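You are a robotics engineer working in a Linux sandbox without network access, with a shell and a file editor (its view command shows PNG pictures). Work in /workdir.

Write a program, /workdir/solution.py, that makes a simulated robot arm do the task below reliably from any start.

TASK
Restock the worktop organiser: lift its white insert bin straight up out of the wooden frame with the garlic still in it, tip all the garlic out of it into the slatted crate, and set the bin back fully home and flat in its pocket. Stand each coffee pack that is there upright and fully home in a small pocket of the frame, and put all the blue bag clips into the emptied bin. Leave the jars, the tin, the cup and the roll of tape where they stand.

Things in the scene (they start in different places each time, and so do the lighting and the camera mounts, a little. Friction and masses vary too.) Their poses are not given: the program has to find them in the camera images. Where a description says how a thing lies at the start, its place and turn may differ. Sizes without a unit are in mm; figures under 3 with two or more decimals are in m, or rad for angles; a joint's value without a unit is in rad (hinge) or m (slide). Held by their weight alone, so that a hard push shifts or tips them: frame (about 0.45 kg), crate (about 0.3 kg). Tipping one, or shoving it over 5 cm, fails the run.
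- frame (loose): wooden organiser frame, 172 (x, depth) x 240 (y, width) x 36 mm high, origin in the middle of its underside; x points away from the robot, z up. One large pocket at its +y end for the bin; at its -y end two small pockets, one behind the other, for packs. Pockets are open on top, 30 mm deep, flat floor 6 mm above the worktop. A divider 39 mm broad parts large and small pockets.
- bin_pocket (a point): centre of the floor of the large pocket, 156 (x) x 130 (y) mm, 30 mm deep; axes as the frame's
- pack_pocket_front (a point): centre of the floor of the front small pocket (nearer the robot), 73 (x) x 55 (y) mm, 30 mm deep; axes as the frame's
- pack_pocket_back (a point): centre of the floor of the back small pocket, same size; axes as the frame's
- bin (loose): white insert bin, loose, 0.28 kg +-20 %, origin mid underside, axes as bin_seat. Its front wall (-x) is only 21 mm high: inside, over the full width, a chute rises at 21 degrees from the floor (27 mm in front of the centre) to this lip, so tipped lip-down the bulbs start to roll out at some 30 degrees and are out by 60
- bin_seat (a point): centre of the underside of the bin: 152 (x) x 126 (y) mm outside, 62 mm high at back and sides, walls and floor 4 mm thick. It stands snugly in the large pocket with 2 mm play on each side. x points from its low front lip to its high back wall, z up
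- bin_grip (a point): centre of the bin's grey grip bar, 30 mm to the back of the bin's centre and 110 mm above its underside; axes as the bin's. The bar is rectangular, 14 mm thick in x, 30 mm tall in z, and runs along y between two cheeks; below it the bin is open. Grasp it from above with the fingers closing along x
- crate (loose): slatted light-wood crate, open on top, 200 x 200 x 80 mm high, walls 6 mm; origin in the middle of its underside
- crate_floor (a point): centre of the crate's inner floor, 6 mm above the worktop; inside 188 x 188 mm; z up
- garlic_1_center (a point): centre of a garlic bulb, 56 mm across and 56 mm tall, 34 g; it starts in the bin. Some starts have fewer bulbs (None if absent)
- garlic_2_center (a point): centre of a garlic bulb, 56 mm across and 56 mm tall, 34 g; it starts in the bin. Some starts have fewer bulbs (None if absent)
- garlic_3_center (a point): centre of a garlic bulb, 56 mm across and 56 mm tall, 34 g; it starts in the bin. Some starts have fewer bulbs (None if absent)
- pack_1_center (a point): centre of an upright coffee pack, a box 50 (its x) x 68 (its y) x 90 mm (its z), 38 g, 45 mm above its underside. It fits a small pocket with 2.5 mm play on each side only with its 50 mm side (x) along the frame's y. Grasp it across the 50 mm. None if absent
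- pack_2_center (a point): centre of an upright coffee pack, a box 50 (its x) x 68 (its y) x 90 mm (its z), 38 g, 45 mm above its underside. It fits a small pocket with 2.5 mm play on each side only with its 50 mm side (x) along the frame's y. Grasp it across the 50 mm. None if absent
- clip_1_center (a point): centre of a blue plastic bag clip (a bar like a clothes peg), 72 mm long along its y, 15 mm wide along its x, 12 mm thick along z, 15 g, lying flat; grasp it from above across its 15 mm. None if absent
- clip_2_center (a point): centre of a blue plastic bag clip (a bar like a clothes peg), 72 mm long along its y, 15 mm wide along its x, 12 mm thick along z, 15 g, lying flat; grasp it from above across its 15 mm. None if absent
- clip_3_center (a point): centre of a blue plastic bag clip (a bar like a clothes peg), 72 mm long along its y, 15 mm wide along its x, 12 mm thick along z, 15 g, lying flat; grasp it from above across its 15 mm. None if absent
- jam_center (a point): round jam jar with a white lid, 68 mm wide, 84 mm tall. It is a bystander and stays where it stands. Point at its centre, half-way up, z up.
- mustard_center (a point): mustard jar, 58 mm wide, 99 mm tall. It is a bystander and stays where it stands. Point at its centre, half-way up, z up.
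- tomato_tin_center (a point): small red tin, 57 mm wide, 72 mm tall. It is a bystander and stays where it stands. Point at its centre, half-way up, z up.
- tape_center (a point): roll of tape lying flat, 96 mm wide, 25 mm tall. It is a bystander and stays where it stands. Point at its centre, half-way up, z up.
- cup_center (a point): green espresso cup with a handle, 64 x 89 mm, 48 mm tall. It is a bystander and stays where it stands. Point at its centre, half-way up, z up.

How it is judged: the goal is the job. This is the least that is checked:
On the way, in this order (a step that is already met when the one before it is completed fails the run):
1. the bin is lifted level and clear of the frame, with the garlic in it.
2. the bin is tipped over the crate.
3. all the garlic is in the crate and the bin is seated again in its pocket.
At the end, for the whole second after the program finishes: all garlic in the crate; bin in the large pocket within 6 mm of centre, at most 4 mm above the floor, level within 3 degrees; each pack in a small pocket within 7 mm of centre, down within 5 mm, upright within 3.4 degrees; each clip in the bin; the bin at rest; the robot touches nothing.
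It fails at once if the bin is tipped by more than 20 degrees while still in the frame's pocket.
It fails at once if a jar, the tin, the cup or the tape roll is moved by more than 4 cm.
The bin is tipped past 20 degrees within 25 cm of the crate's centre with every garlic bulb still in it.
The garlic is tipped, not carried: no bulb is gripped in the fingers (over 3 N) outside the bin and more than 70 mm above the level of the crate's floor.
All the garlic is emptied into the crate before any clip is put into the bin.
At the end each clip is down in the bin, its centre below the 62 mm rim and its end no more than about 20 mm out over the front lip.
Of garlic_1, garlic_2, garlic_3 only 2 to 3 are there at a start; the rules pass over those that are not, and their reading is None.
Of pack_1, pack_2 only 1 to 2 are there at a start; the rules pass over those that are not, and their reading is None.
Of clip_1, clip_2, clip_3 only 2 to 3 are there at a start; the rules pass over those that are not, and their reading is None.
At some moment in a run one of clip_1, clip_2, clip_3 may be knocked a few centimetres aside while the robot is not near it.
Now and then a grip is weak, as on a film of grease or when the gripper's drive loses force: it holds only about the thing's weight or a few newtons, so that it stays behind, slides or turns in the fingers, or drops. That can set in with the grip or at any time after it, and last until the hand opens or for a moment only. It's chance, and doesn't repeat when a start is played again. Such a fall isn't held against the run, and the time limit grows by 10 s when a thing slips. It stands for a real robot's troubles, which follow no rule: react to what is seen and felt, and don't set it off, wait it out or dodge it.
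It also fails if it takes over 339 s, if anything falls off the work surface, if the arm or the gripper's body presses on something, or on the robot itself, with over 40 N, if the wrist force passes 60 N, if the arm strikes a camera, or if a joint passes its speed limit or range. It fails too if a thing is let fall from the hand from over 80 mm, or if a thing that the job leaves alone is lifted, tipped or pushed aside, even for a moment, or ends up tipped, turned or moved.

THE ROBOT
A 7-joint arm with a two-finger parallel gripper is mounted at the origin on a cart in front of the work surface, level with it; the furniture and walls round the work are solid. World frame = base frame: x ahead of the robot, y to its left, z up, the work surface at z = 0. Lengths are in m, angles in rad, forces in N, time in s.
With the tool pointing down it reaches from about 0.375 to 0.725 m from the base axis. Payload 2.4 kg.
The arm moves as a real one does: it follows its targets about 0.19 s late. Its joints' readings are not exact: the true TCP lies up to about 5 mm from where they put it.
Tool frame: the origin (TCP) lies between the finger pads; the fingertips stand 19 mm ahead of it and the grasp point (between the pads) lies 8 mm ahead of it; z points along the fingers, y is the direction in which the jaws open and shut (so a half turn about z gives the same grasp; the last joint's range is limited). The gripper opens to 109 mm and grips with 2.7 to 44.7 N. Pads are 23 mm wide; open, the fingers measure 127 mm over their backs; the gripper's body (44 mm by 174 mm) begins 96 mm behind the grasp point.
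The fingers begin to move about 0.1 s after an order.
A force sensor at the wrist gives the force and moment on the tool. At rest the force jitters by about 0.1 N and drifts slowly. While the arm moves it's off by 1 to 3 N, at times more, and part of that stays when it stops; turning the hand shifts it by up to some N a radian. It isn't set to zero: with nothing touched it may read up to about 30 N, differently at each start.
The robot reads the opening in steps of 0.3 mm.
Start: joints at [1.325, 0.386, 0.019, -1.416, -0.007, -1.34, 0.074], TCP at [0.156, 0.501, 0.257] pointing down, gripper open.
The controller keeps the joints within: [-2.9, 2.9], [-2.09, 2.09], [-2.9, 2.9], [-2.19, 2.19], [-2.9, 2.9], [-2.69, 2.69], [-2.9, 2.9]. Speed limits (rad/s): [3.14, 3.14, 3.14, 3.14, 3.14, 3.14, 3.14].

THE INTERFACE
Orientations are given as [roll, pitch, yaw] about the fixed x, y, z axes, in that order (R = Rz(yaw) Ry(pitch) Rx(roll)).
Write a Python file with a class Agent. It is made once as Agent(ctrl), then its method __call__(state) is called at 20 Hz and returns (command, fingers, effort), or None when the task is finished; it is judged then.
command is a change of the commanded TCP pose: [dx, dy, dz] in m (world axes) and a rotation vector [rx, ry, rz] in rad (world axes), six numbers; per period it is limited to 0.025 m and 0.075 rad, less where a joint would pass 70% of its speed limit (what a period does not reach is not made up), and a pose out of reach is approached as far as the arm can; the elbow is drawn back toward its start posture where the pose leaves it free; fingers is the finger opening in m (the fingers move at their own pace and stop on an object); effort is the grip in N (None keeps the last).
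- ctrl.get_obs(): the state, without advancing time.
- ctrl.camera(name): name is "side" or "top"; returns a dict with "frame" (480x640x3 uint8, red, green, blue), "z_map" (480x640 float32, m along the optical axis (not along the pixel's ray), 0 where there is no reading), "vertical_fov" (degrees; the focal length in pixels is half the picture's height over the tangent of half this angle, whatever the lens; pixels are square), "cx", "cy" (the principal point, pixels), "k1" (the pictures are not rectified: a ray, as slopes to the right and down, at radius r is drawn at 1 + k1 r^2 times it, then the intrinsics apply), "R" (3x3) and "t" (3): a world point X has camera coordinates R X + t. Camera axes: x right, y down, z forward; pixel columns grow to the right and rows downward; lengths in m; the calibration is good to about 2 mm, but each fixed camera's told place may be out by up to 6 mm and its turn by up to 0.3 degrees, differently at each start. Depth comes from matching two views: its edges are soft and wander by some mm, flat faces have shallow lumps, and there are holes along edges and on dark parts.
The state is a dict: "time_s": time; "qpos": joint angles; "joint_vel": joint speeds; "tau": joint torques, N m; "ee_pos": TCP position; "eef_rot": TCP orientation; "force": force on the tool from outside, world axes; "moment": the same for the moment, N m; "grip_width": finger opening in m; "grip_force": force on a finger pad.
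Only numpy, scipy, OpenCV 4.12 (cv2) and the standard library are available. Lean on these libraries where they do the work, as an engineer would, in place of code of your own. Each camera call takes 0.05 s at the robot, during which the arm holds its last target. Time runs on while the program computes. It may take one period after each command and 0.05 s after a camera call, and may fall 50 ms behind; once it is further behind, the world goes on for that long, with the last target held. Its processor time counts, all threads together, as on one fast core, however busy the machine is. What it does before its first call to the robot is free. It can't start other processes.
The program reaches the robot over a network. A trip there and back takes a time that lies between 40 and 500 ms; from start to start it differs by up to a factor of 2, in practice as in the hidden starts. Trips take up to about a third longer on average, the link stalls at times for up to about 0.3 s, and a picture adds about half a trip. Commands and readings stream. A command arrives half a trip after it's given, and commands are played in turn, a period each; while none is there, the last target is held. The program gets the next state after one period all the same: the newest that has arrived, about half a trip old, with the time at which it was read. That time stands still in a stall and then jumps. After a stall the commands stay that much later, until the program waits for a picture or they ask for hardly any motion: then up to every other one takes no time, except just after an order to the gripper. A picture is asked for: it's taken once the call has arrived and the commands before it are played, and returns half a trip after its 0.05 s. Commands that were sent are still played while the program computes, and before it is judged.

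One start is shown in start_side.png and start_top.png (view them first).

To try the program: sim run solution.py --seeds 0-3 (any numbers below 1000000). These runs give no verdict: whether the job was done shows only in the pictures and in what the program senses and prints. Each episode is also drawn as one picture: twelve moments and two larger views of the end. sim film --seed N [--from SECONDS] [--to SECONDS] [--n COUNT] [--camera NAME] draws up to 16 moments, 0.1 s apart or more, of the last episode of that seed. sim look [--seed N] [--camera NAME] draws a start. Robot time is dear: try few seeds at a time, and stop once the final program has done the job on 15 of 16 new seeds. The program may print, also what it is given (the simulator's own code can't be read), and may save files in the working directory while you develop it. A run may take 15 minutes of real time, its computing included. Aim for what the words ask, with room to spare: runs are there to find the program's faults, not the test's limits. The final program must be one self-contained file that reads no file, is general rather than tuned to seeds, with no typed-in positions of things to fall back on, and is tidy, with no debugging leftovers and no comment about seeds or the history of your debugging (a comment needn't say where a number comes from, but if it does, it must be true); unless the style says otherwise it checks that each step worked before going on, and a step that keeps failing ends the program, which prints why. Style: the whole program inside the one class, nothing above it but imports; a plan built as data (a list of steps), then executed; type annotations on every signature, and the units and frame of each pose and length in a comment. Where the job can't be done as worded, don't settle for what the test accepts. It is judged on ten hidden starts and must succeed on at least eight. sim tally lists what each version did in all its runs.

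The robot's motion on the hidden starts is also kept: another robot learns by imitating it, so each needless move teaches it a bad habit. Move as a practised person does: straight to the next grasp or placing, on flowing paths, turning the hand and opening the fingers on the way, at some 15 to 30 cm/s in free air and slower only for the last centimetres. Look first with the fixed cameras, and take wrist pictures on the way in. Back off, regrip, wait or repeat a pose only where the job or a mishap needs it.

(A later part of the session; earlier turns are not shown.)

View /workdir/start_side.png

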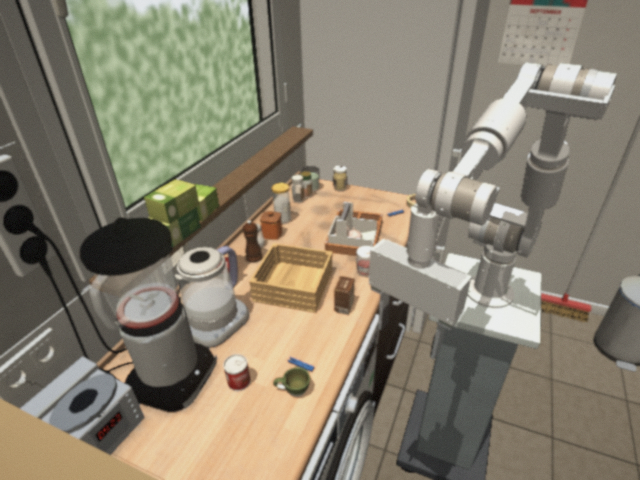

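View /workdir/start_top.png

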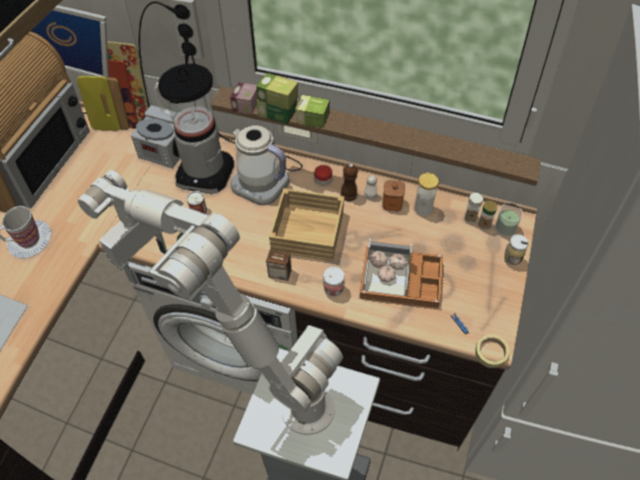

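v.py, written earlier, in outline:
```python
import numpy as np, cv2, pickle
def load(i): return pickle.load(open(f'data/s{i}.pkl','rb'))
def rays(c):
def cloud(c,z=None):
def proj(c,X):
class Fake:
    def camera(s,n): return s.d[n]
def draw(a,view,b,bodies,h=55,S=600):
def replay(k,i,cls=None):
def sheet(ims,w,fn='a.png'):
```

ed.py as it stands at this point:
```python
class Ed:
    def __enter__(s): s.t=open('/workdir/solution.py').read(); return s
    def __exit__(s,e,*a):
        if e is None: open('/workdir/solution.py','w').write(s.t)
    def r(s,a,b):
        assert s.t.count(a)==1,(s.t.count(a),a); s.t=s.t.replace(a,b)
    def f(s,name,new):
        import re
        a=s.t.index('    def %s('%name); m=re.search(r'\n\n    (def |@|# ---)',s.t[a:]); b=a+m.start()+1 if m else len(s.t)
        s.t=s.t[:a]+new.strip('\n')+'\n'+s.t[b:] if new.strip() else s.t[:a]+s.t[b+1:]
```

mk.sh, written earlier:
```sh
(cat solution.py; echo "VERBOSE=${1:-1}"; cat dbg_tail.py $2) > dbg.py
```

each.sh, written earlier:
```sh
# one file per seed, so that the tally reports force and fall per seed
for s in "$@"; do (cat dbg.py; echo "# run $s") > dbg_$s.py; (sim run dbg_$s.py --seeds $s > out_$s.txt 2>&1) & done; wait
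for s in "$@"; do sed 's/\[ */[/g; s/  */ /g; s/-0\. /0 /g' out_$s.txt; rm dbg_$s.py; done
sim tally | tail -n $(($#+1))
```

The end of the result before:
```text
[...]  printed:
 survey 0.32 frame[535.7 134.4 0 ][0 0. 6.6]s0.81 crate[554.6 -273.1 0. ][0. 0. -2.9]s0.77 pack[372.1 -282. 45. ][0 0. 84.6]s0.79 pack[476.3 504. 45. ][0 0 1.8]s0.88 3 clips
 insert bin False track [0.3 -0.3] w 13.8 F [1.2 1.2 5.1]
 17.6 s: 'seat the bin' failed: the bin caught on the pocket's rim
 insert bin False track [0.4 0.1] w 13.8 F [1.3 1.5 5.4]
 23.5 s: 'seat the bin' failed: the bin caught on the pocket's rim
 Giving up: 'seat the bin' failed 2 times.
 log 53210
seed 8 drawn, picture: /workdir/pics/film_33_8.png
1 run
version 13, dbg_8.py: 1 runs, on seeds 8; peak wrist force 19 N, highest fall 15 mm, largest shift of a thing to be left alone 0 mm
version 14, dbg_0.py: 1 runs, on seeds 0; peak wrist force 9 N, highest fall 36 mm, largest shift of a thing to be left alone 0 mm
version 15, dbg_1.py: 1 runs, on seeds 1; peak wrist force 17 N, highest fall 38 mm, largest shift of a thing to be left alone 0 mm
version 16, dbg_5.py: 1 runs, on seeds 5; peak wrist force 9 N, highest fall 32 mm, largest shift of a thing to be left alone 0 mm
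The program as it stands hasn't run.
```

```bash
cd /workdir && cat seq.py; python3 -c "
from v import *
trace(53210,5.2,7.2,3);print();trace(53210,16.3,18.3,2);print();trace(53210,22.7,23.6,2)
log=pickle.load(open('data/run_52522.pkl','rb'))[0]
print([(round(l[0]['time_s'],1),(l[0]['force']-log[0][0]['force']).round()) for l in log if np.linalg.norm(l[0]['force']-log[0][0]['force'])>7])
"; cat > t11.py <<'EOF'
from v import *
import sys,dbg
D=pickle.load(open(f'data/run_{sys.argv[1]}.pkl','rb'));ims=[]
for i in map(int,sys.argv[2].split(',')):
    a=replay(D,i,dbg.Agent);a.VERB=1;list(a._look())
    if a.held is a.bin: print('   origin',(np.linalg.inv(a.frame.pose)@a._reading_error()@a.bin_origin@a.grip)[:3,3]*1000,'grip',a._apply(a.grip,a.BIN_GRASP)*1000)
    ims+=[draw(a,v,a.frame,a._others(),60,600) for v in a.views]
sheet(ims[-4:],2)
EOF
python3 t11.py 53210 0,1,3,2,4 | sed 's/\[ */[/g; s/  */ /g; s/-0\. /0 /g'
```

View /workdir/a.png

```text
# sequential replay of the first looks with the current estimator
from v import *
from solution import Agent
import sys
def run(k):
    log,shots,snaps=pickle.load(open(f'data/run_{k}.pkl','rb'));f=Fake();a=Agent(f)
    def give(n):
        f.d={x[0]:dict(x[1],z_map=x[1]['z_map'].astype(np.float32)) for x in shots[n:n+2]};f.get_obs=lambda:shots[n+1][2];a.state=shots[n+1][2]
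    give(0);a._survey();cl=[log[i][0] for i in range(1,len(log)) if log[i][0]['grip_force']>15 and log[i-1][0]['grip_force']<=15]
    for j,(n,_) in enumerate(snaps[:3]):
        if j==1:
            a.state=cl[0];list(a._close(a.bin,.014,40));org=np.linalg.inv(a._reading_error())@a._over_seat(a._pose(a.BIN_POCKET),0)
        give(n);list(a._look(False));print(k,j,a.frame.pose[:2,3]*1000,round(np.degrees(a._yaw(a.frame.pose)),2),(a._tool_pose()[:3,3]-a.state['ee_pos'])*1000)
    o=np.linalg.inv(a.frame.pose@a._pose(a.BIN_POCKET))@a._reading_error()@org@a.grip;print('    A-B',o[:3,3]*1000,np.degrees(a._yaw(o)))
for k in(52522,62270,85740,61472):run(k)
5.23 [561.6 189.1 115. ] [561.9 189.2 110.2] [ 0.4 -0.  -0.2] [-0.05 -0.05  0.02] 50.0 0.0 0.0 40
5.38 [561.9 189.2 111.4] [561.9 189.2 110.2] [-0.1 -0.4 -0.5] [-0.03 -0.06  0.01] 50.0 0.0 0.0 40
5.53 [562.  189.2 110.6] [561.9 189.2 110.2] [0.2 0.1 0. ] [-0.05 -0.05  0.01] 45.1 0.0 0.0 40
5.67 [562.  189.2 110.4] [561.9 189.2 110.2] [ 0.2  0.  -0. ] [-0.05 -0.05  0.01] 26.8 0.0 0.0 40
5.83 [561.7 189.1 110.3] [561.9 189.2 110.2] [0.6 0.2 0.5] [-0.05 -0.05  0.02] 13.8 40.0 0.0 40
5.97 [561.6 189.1 110.3] [561.9 189.2 112.1] [0.5 0.3 1.6] [-0.02 -0.05  0.  ] 13.8 40.0 0.0 40
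6.12 [561.6 189.1 110.3] [561.9 189.2 122.9] [0.2 0.  3.2] [-0.02 -0.04 -0.01] 13.8 40.0 0.0 40
6.28 [561.6 189.2 110.3] [561.9 189.1 146. ] [ 0.3 -0.   3.9] [-0.01 -0.05 -0.03] 13.8 40.0 0.0 40
6.43 [559.8 188.4 114.1] [561.9 189.  182.3] [ 0.6 -0.1 -4.4] [-0.04 -0.16  0.02] 13.8 40.0 0.0 40
6.58 [560.9 188.8 132.2] [561.7 181.8 217. ] [ 1.2  0.7 -4.9] [-0.02 -0.13  0.01] 13.8 40.0 0.0 40
6.72 [561.4 189.  161.8] [560.8 153.  230.1] [ 1.3  0.5 -3.6] [-0.03 -0.11  0.01] 13.8 40.0 0.0 40
6.88 [561.2 188.  196.8] [559.5 111.6 230.6] [-0.4 -1.3 -2.3] [-0.04 -0.15  0.02] 13.8 40.0 0.0 40
7.03 [560.4 169.8 220.8] [558.3  69.7 230.6] [ 0.8  2.8 -2.8] [ 0.11 -0.08  0.01] 13.8 40.0 0.0 40
7.18 [561.4 131.7 229.4] [557.   27.6 230.6] [ 0.5  0.6 -2.4] [-0.04 -0.05  0.01] 13.8 40.0 0.0 40

16.33 [564.5 184.6 177.8] [562.9 186.7 158.1] [ 0.7  0.3 -2.6] [-0.04 -0.11  0.  ] 13.8 15.0 0.0 15
16.43 [565.7 184.5 175.6] [562.8 187.  152. ] [ 0.3  0.3 -3.2] [-0.05 -0.19  0.01] 13.8 15.0 0.0 15
16.52 [565.  184.5 170. ] [562.7 187.1 147.7] [ 0.2  0.3 -3. ] [-0.07 -0.13  0.  ] 13.8 15.0 0.0 15
16.62 [563.9 186.2 163.3] [562.7 187.1 145.3] [ 0.1 -0.2 -2.8] [-0.08 -0.12  0.02] 13.8 15.0 0.0 15
16.73 [562.9 188.2 156.3] [562.6 187.1 143.7] [ 0.5  0.8 -2.7] [-0.03 -0.12  0.01] 13.8 15.0 0.0 15
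16.83 [562.1 189.8 151.1] [562.6 187.1 142.1] [ 0.4 -0.4 -3.1] [-0.05 -0.12  0.01] 13.8 15.0 0.0 15
16.93 [562.2 189.3 147.8] [562.6 187.1 140.5] [ 0.6  0.3 -2.4] [-0.05 -0.12  0.02] 13.8 15.0 0.0 15
17.03 [562.5 188.  145.2] [562.6 187.1 138.9] [ 0.3  0.2 -2.5] [-0.05 -0.12  0.01] 13.8 15.0 0.0 15
17.12 [562.8 187.3 143.5] [562.6 187.1 137.3] [ 0.8  1.2 -2.6] [-0.04 -0.11  0.01] 13.8 15.0 0.0 15
17.23 [562.9 186.8 141.8] [562.6 187.1 135.7] [ 0.2  0.3 -2.3] [-0.03 -0.12  0.  ] 13.8 15.0 0.0 15
17.32 [563.  186.6 140.4] [562.6 187.1 133.6] [ 0.3  0.5 -1.8] [-0.05 -0.11  0.01] 13.8 15.0 0.0 15
17.43 [562.7 187.2 139.1] [562.6 187.1 130. ] [0.4 0.6 0.8] [-0.09 -0.09  0.  ] 13.8 15.0 0.0 15
17.50 [562.5 188.6 138.1] [562.6 187.1 124.4] [-0.7  1.   1.9] [ 0.11  0.04 -0.02] 13.8 15.0 0.0 15
17.60 [563.  188.8 136.4] [562.6 187.1 125.8] [-0.4  1.5  2.2] [ 0.09 -0.04 -0.02] 13.8 15.0 0.0 15
17.60 [563.  188.8 136.4] [562.6 187.1 134.6] [-0.4  1.5  2.2] [ 0.09 -0.04 -0.02] 13.8 15.0 0.0 15
17.83 [563.  188.9 128.6] [562.6 187.1 153.7] [0.7 3.5 2.9] [ 0.34 -0.06 -0.04] 13.8 15.0 0.0 15
17.93 [562.7 187.4 126. ] [562.5 187.  176.9] [0.3 1.2 1.9] [ 0.13 -0.09 -0.03] 13.8 15.0 0.0 15
18.02 [562.6 186.6 125.6] [562.5 187.  192.2] [1.5 2.2 2. ] [ 0.2  -0.27 -0.01] 13.8 15.0 0.0 15
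18.12 [560.  185.1 127.7] [562.5 187.  197.5] [-0.5  0.4 -4.6] [ 0.02 -0.08  0.01] 13.8 15.0 0.0 15
18.23 [560.9 184.  142.9] [562.6 187.  197.9] [ 0.9 -0.8 -3.3] [ 0.   -0.13  0.02] 13.8 15.0 0.0 15

22.73 [563.6 178.3 149.4] [562.8 178.4 140.4] [ 0.1 -0.3 -2.9] [-0.32 -0.14  0.02] 13.8 15.0 0.0 15
22.81 [563.5 178.4 146.6] [562.8 178.4 138.8] [ 0.6 -0.5 -2.8] [-0.31 -0.12  0.02] 13.8 15.0 0.0 15
22.93 [563.3 178.4 143.8] [562.8 178.4 137.2] [ 0.2  0.2 -2.7] [-0.31 -0.15  0.01] 13.8 15.0 0.0 15
23.03 [563.2 178.4 141.9] [562.8 178.3 135.6] [ 0.3  0.2 -3.2] [-0.3  -0.15  0.01] 13.8 15.0 0.0 15
23.12 [563.1 178.4 140.3] [562.8 178.3 134. ] [ 0.3  0.6 -2.4] [-0.3  -0.15  0.01] 13.8 15.0 0.0 15
23.23 [563.1 178.8 139. ] [562.8 178.3 131.7] [0.4 0.4 0.6] [-0.19 -0.1   0.01] 13.8 15.0 0.0 15
23.32 [563.  179.9 138.2] [562.8 178.3 127.6] [0.1 0.1 0.6] [-0.18 -0.09  0.02] 13.8 15.0 0.0 15
23.40 [562.4 182.1 136.6] [562.8 178.3 121.6] [0.5 0.9 0.5] [-0.21 -0.16 -0.03] 13.8 15.0 0.0 15
23.53 [562.4 182.3 134.2] [562.8 178.3 118.2] [-0.1  1.3  2.1] [ 0.12 -0.04 -0.01] 13.8 15.0 0.0 15
[(15.3, array([-1.,  0., 11.])), (15.4, array([-2.,  0., 14.])), (15.4, array([-3.,  1., 16.])), (15.5, array([-3.,  1., 16.])), (15.5, array([-3.,  1., 16.])), (15.5, array([-3.,  1., 16.])), (19.3, array([-1., -0.,  8.])), (19.3, array([-1., -0.,  8.])), (19.4, array([-1., -0.,  8.])), (19.4, array([-1., -0.,  8.])), (19.5, array([-1.,  0.,  8.])), (19.5, array([-1., -0.,  7.])), (39.6, array([0., 1., 9.])), (39.7, array([-1.,  1.,  8.])), (39.7, array([-1.,  1.,  8.])), (39.8, array([-0.,  0.,  8.]))]
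 look 4.2 frame[537.9 133.7 0 ][0 0. 6.7]s0.78 bin*[-0.2 49.4 6. ][0. 0 0.1]s0.69 pack[374.8 -282.7 45. ][0 0. 84.6]s0.81 pack[477.2 504.4 45. ][0 0 1.7]s0.81 clips 3 err [-0.2 -2.9 0.8] dgrip 
 look 11.0 frame[536.7 133.1 0 ][0 0. 6.7]s0.68 bin[543.9 -355.7 110.9][0.4 -63.2 -98.8]s0.82 pack[373.6 -284.2 45. ][0 0. 84.7]s0.81 pack[476.4 503.8 45. ][0 0 1.2]s0.82 clips 3 err [-2.6 -1.5 1.3] dgrip [-0.6 -0.8 -1. ] [51.6 59.4]
 origin [0.7 48.5 7.6] grip [-0.6 -1.1 -0.9]
 look 19.3 frame[537. 125.9 0 ][0 0 6.6]s0.83 bin*[0.5 33. 97.1][-13.4 0 0.4]s0.71 pack[374.1 -283.5 45. ][0 0. 84.6]s0.81 pack[476.9 504.6 45. ][0 0 1.3]s0.84 clips 3 err [-1. -1.8 2.2] dgrip [-21.9 0.3 -1. ] [35.9 50.4]
 origin [0.4 32.1 9.5] grip [0.4 -0.8 0.8]
 look 15.7 frame[536.8 133.5 0 ][0 0 6.8]s0.75 bin*[-1.3 47.9 77. ][0.2 0.1 0.3]s0.63 pack[373.8 -283.9 45. ][0 0. 84.6]s0.79 pack[476.6 504.2 45. ][0 0 1.4]s0.84 clips 3 err [-1.4 -1.8 2.1] dgrip [-1.4 -0.1 -0.2] [47.4 54.6]
 origin [-0.9 46.3 8.4] grip [-2.2 -1.2 -1.1]
 look 21.4 frame[537. 127. -0.][0 0 6.6]s0.78 bin*[0.5 44.6 77.8][0.2 -0.1 -0.7]s0.74 pack[374. -283.1 45. ][0 0. 84.6]s0.81 pack[477.1 504.9 45. ][0 0 1.]s0.83 clips 3 err [-1. -1.1 3. ] dgrip [-0.1 0.2 -0.6] [51.2 58.9]
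 origin [0.6 31.9 10.9] grip [-0.1 -0.6 0.1]
```

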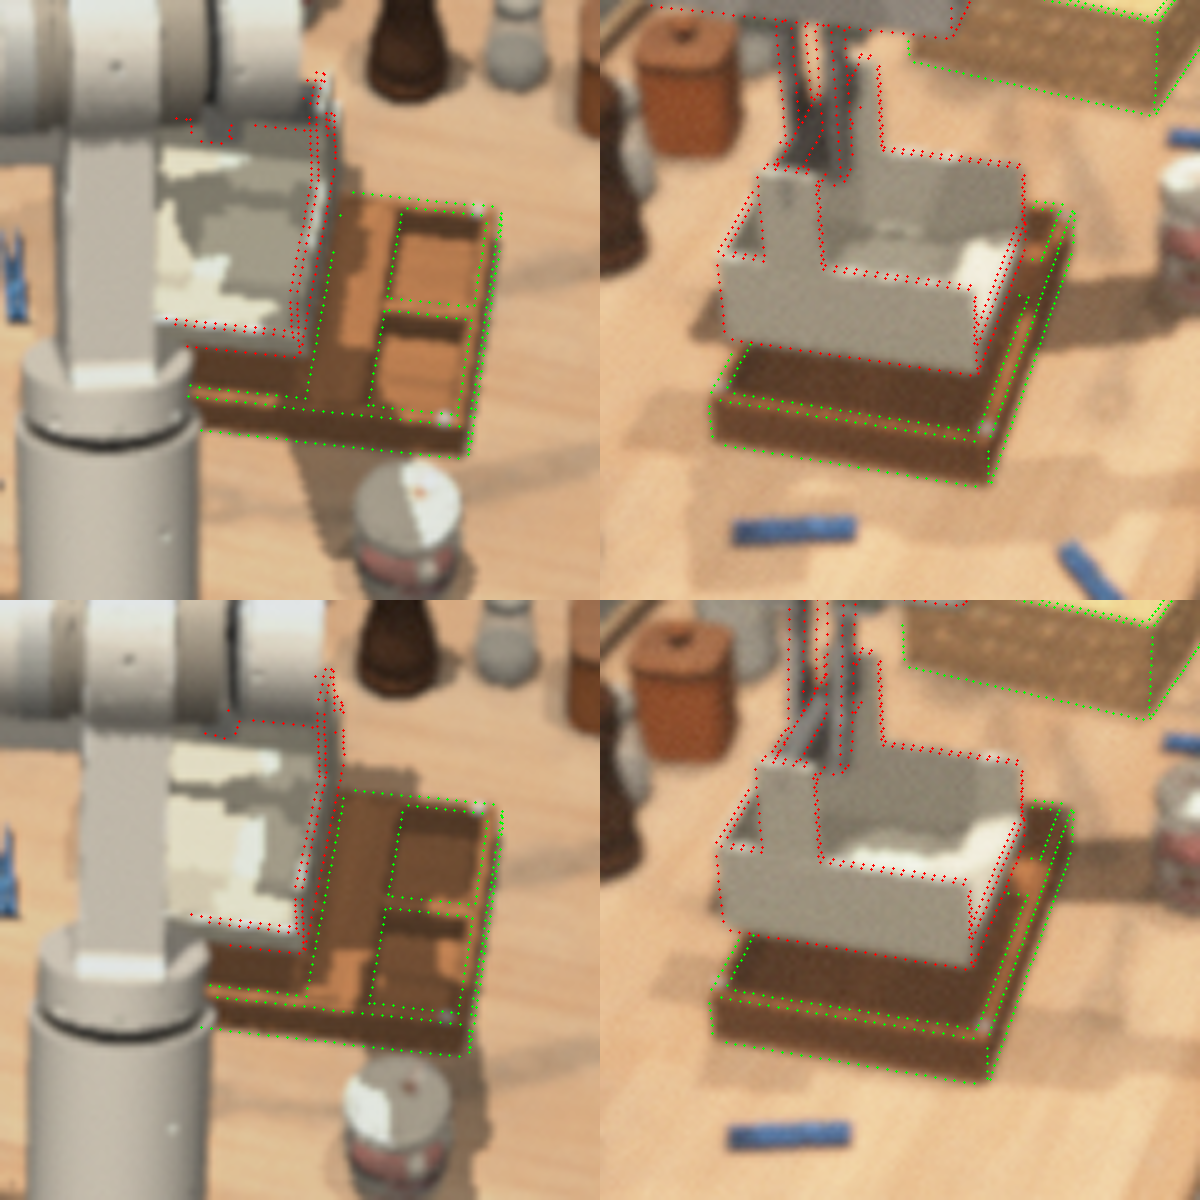

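```bash
cd /workdir && cat > e4.py <<'EOF'
from ed import Ed
with Ed() as e:
    e.r("self.bin_origin = np.linalg.inv(self._reading_error()) @ self._over_seat(self._pose(self.BIN_POCKET), 0.0)",
        'self.bin_origin = self._kinematics(self.state["qpos"])[0]')
    e.r("at which the grasped bin was seated","at which the bin was grasped")
    e.r('''        if not self.jams and np.linalg.norm(offset[:3, 3]) < 0.0035 and np.linalg.norm(turn) < 0.025:
            seat = seat @ self._pose(0.6 * offset[:3, 3], 0.6 * turn)
        yield from self._insert(seat, effort=15)
''','''        if not self.jams and np.abs(offset[:3, 3]).max() < 0.004 and np.linalg.norm(turn) < 0.025:
            seat = seat @ self._pose((0.6, 0.9, 0.9) * offset[:3, 3], 0.7 * turn)
        yield from self._insert(seat, effort=18)
''')
    e.r("((self.POCKET_DEPTH + 0.008, self.SLOW), (self.POCKET_DEPTH - 0.007, self.CREEP),","((self.POCKET_DEPTH + 0.007, self.SLOW), (self.POCKET_DEPTH - 0.012, self.CREEP),")
    e.r("RIM_FORCE = 4.0","RIM_FORCE = 3.5")
EOF
python3 e4.py; cat > x_jam.py <<'EOF'
Dbg=Agent
class Agent(Dbg):
    ATTEMPTS=6
    RETRY_OFFSETS=((.0045,0,0),(-.0045,0,0),(0,.0045,0),(0,-.0045,0),(0,0,0))
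    def _stream(s,w,lim,*a):
        n=len(s.log);ok=yield from super()._stream(w,lim,*a)
        if np.ndim(lim) and not ok:
            W=lambda L:np.mean([np.r_[l[0]['force'],l[0]['moment']*100] for l in L],0)
            w0=W(s.log[n:n+4]);print('   at stop',W(s.log[-2:])-w0)
            yield from s._wait(.7)
            print('   jam',s.RETRY_OFFSETS[s.jams],W(s.log[-14:-9])-w0,W(s.log[-9:-4])-w0,W(s.log[-4:])-w0,'z',s._tool_pose()[2,3]*1000,'dev',(s.state['ee_pos']-s.sent[:3,3])*1000)
        return ok
    def _plan(s):
        return [p for p in super()._plan() if 'clip' not in p.name and 'withdraw' not in p.name]
EOF
sh mk.sh 1 x_jam.py; sh each.sh 0
```

```text
unused {'note'}
seed 0: ran (48.92 s, 3.51 s of it while the program computed)
 peaks (forces smoothed over 0.04 s; joint_speed as a share of its limit): {'wrist_N': 24.02, 'joint_speed': 0.41}
 printed:
 survey 0.26 frame[558.5 198.9 0 ][0 0. -11.1]s0.70 crate[582.4 -142.1 0 ][0. 0. 5.2]s0.77 pack[501. -305.7 45. ][0 0. 84.3]s0.86 2 clips
 look 3.9 frame[560.7 198.7 0 ][0 0. -11.]s0.70 bin*[-0.3 46.2 6. ][0. 0. 0.1]s0.67 pack[503.6 -306. 45. ][0 0. 84.5]s0.86 clips 2 err [-0.2 -2.4 -1.4] dgrip 
 close 5.6 bin*[-0.3 46.2 6. ][0. 0. 0.1]s0.67 w 13.8 g 40.0 [-0.1 0. 2. ] tilt 0.00
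 look 10.5 frame[559.6 198.6 0 ][0 0. -10.7]s0.65 bin[590.7 -230.6 110.7][0.8 -62.8 -86.8]s0.75 pack[504. -306.8 45. ][0 0. 84.3]s0.84 clips 2 err [-1.8 -2. -1. ] dgrip [-0.1 -0.3 -0.3] [47.1 54.1]
 look 14.8 frame[559.4 198.8 0 ][0 0 -10.6]s0.73 bin*[-0.6 46.1 75.7][-0.1 -0.1 0.3]s0.73 pack[504.1 -306.3 45. ][0 0. 84.4]s0.89 clips 2 err [-0.5 -1.7 -0.8] dgrip [0. -0.2 0. ] [48.3 55.6]
 insert bin False track [0.1 0. ] w 13.8 F [1.4 1. 3.6]
 at stop [-1.2 -0.1 3.3 6.7 1.7 -0.1]
 jam (0.0045, 0, 0) [-3.7 0 12.9 -2.5 59.4 0.1] [-6.4 -0.4 19.7 -12.3 112.3 0.4] [-6.3 -0.3 21.6 -11. 95.4 -6.1] z 140.17996978725012 dev [-0.8 0.6 5.6]
 17.2 s: 'seat the bin' failed: the bin caught on the pocket's rim
 look 18.8 frame[559.6 199.2 0 ][0 0 -10.5]s0.73 bin*[5.2 47. 94.5][-0.1 -0.2 -0.5]s0.69 pack[504.5 -306.2 45. ][0 0. 84.6]s0.87 clips 2 err [0 -1.9 -1.2] dgrip [0. 0. 0.3] [47.3 54.4]
 look 20.2 frame[559.7 199.3 0 ][0 0 -10.5]s0.74 bin*[0.3 47.8 76.7][0.1 -0.2 0.2]s0.72 pack[504.4 -306. 45. ][0 0. 84.4]s0.88 clips 2 err [0.2 -1.9 -1. ] dgrip [0.1 0.2 -0.2] [49.8 57.3]
 insert bin False track [-0.2 0.8] w 13.8 F [1. 0.9 5. ]
 at stop [0.6 0.3 3.8 5.2 12.9 -0.4]
 jam (-0.0045, 0, 0) [1. 0.4 4.7 6.4 7. -0.8] [2.9 1.4 9.6 32.4 15.4 -10.1] [3. 1.1 9.7 32.6 13.5 -9.6] z 135.85170550425696 dev [3.1 -1.9 2.5]
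 22.8 s: 'seat the bin' failed: the bin caught on the pocket's rim
 look 24.6 frame[559.6 199.1 0 ][0 0 -10.6]s0.74 bin*[-5.1 47.7 95.4][0.1 0. 0 ]s0.67 pack[504.5 -306. 45. ][0 0. 84.4]s0.86 clips 2 err [0.2 -1.8 -0.9] dgrip [0.2 -0.5 -0.1] [49. 56.4]
 look 26.3 frame[559.7 199.2 0 ][0 0 -10.6]s0.75 bin*[0.3 46.1 76.8][0.1 0.1 0.1]s0.69 pack[504.3 -305.8 45. ][0 0. 84.6]s0.87 clips 2 err [0. -1.6 -0.6] dgrip [-0.2 -0.1 -0.4] [47. 54.1]
 insert bin False track [0.1 0.1] w 13.8 F [1.1 0.9 3.5]
 at stop [-0.6 0.3 3.7 6. 8. 0.6]
 jam (0, 0.0045, 0) [-1.2 -1.1 6.5 -7.1 26.1 5.2] [-2. -2. 8.6 -25.3 40.6 4.7] [-1.6 -1.8 7.6 -26.2 39.7 5.7] z 132.83923484035458 dev [1.8 -5.8 1.4]
 28.9 s: 'seat the bin' failed: the bin caught on the pocket's rim
 look 30.6 frame[559.7 202.4 0 ][0 0 -10.2]s0.74 bin*[1.2 61.8 97.7][7.8 -0.3 -0.4]s0.73 pack[504.1 -306. 45. ][0 0. 84.5]s0.86 clips 2 err [-0.1 -1.5 -0.5] dgrip [14.4 -0.5 -1.9] [35.8 43.9]
 look 32.6 frame[559.6 202.7 0 ][0 0 -10.1]s0.70 bin*[1.7 44.3 75.6][0. 0.1 -0.3]s0.73 pack[503.8 -305.8 45. ][0 0. 84.5]s0.87 clips 2 err [0.1 -1.9 -0.8] dgrip [-1.4 0.7 0.4] [47.7 54.9]
 insert bin False track [0.2 0. ] w 13.8 F [1. 0.9 4.8]
 at stop [0.3 0.3 3.6 -19.3 4.1 -3.4]
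 jam (0, -0.0045, 0) [0.3 1. 5.9 -11.5 0.1 -3.3] [0.9 3.5 8.8 21.8 1.9 -4.9] [0.9 3.5 8.9 23.2 2.9 -5.6] z 134.68825927824906 dev [0.2 4.2 2.1]
 35.1 s: 'seat the bin' failed: the bin caught on the pocket's rim
 look 36.7 frame[559. 202.5 0. ][0 0 -9.8]s0.67 bin*[0.9 39.9 96.1][-0.5 -0.1 0.8]s0.61 pack[503.8 -305.8 45. ][0 0. 84.4]s0.86 clips 2 err [0.3 -2.4 -0.9] dgrip [-2.3 -0.2 0.4] [46.3 53.2]
 look 38.3 frame[558.8 202.7 0. ][0 0 -9.8]s0.70 bin*[-0.2 46. 76. ][-0.6 -0.1 -0.3]s0.66 pack[503.8 -305.9 45. ][0 0. 84.5]s0.88 clips 2 err [0.2 -2.9 -0.9] dgrip [-1.1 0.2 0.2] [46.6 53.5]
 insert bin False track [0.1 -0.1] w 13.8 F [1.1 1.5 3.8]
 at stop [-0.4 0.7 3.6 -19.7 8.2 -4.1]
 jam (0, 0, 0) [0.2 2.7 7.4 14.1 11.3 -6.2] [0.7 3.1 8.2 19.8 0.3 -6.7] [-0.8 3.1 12.8 9.1 33.7 -7.8] z 123.1653493300987 dev [0.4 0.9 2.2]
 41.2 s: 'seat the bin' failed: the bin caught on the pocket's rim
 look 42.8 frame[556.7 194.1 0. ][0 0 -10.1]s0.68 bin*[1. 34.1 98.4][-14.3 -0.1 -0.4]s0.71 pack[503.9 -305.9 45. ][0 0. 84.4]s0.87 clips 2 err [0.4 -3. -1.1] dgrip [-21.7 0.5 0. ] [33.2 47.4]
 look 45.0 frame[556.9 194.5 0. ][0 0 -10.3]s0.70 bin*[-0.3 47.5 77.3][0.1 -0.1 -0.1]s0.71 pack[503.9 -305.6 45. ][0 0. 84.5]s0.87 clips 2 err [-0.1 -2.1 -0.6] dgrip [1. -0.2 -0.5] [50.2 57.7]
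 insert bin False track [0.3 -0.5] w 13.8 F [1.4 0.6 5. ]
 at stop [-0.8 0.3 3. 7.2 10.1 2.2]
 Traceback (most recent call last):
 File "/workdir/dbg_0.py", line 1341, in __call__
 try: r=super().__call__(st)
 ~~~~~~~~~~~~~~~~^^^^
 File "/workdir/dbg_0.py", line 117, in __call__
 return next(self.commands, None)
 File "/workdir/dbg_0.py", line 168, in _execute
 yield from step.action(*step.arguments)
 File "/workdir/dbg_0.py", line 224, in _seat_bin
 yield from self._insert(seat, effort=18)
 File "/workdir/dbg_0.py", line 339, in _insert
 free = yield from self._stream([(self._over_seat(aim, height), speed) for height, speed in stages],
 ^^^^^^^^^^^^^^^^^^^^^^^^^^^^^^^^^^^^^^^^^^^^^^^^^^^^^^^^^^^^^^^^^^^^^^^^^^^^^^^^^^^^^^^^^^^^
 (12, 12, self.RIM_FORCE))
 ^^^^^^^^^^^^^^^^^^^^^^^^^
 File "/workdir/dbg_0.py", line 1389, in _stream
 print(' jam',s.RETRY_OFFSETS[s.jams],W(s.log[-14:-9])-w0,W(s.log[-9:-4])-w0,W(s.log[-4:])-w0,'z',s._tool_pose()[2,3]*1000,'dev',(s.state['ee_pos']-s.sent[:3,3])*1000)
 ~~~~~~~~~~~~~~~^^^^^^^^
 IndexError: tuple index out of range
 
 log 60273
seed 0 drawn, picture: /workdir/pics/film_35_0.png
1 run
version 17, dbg_0.py: 1 runs, on seeds 0; peak wrist force 24 N, highest fall 18 mm, largest shift of a thing to be left alone 0 mm
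The program as it stands hasn't run.
```

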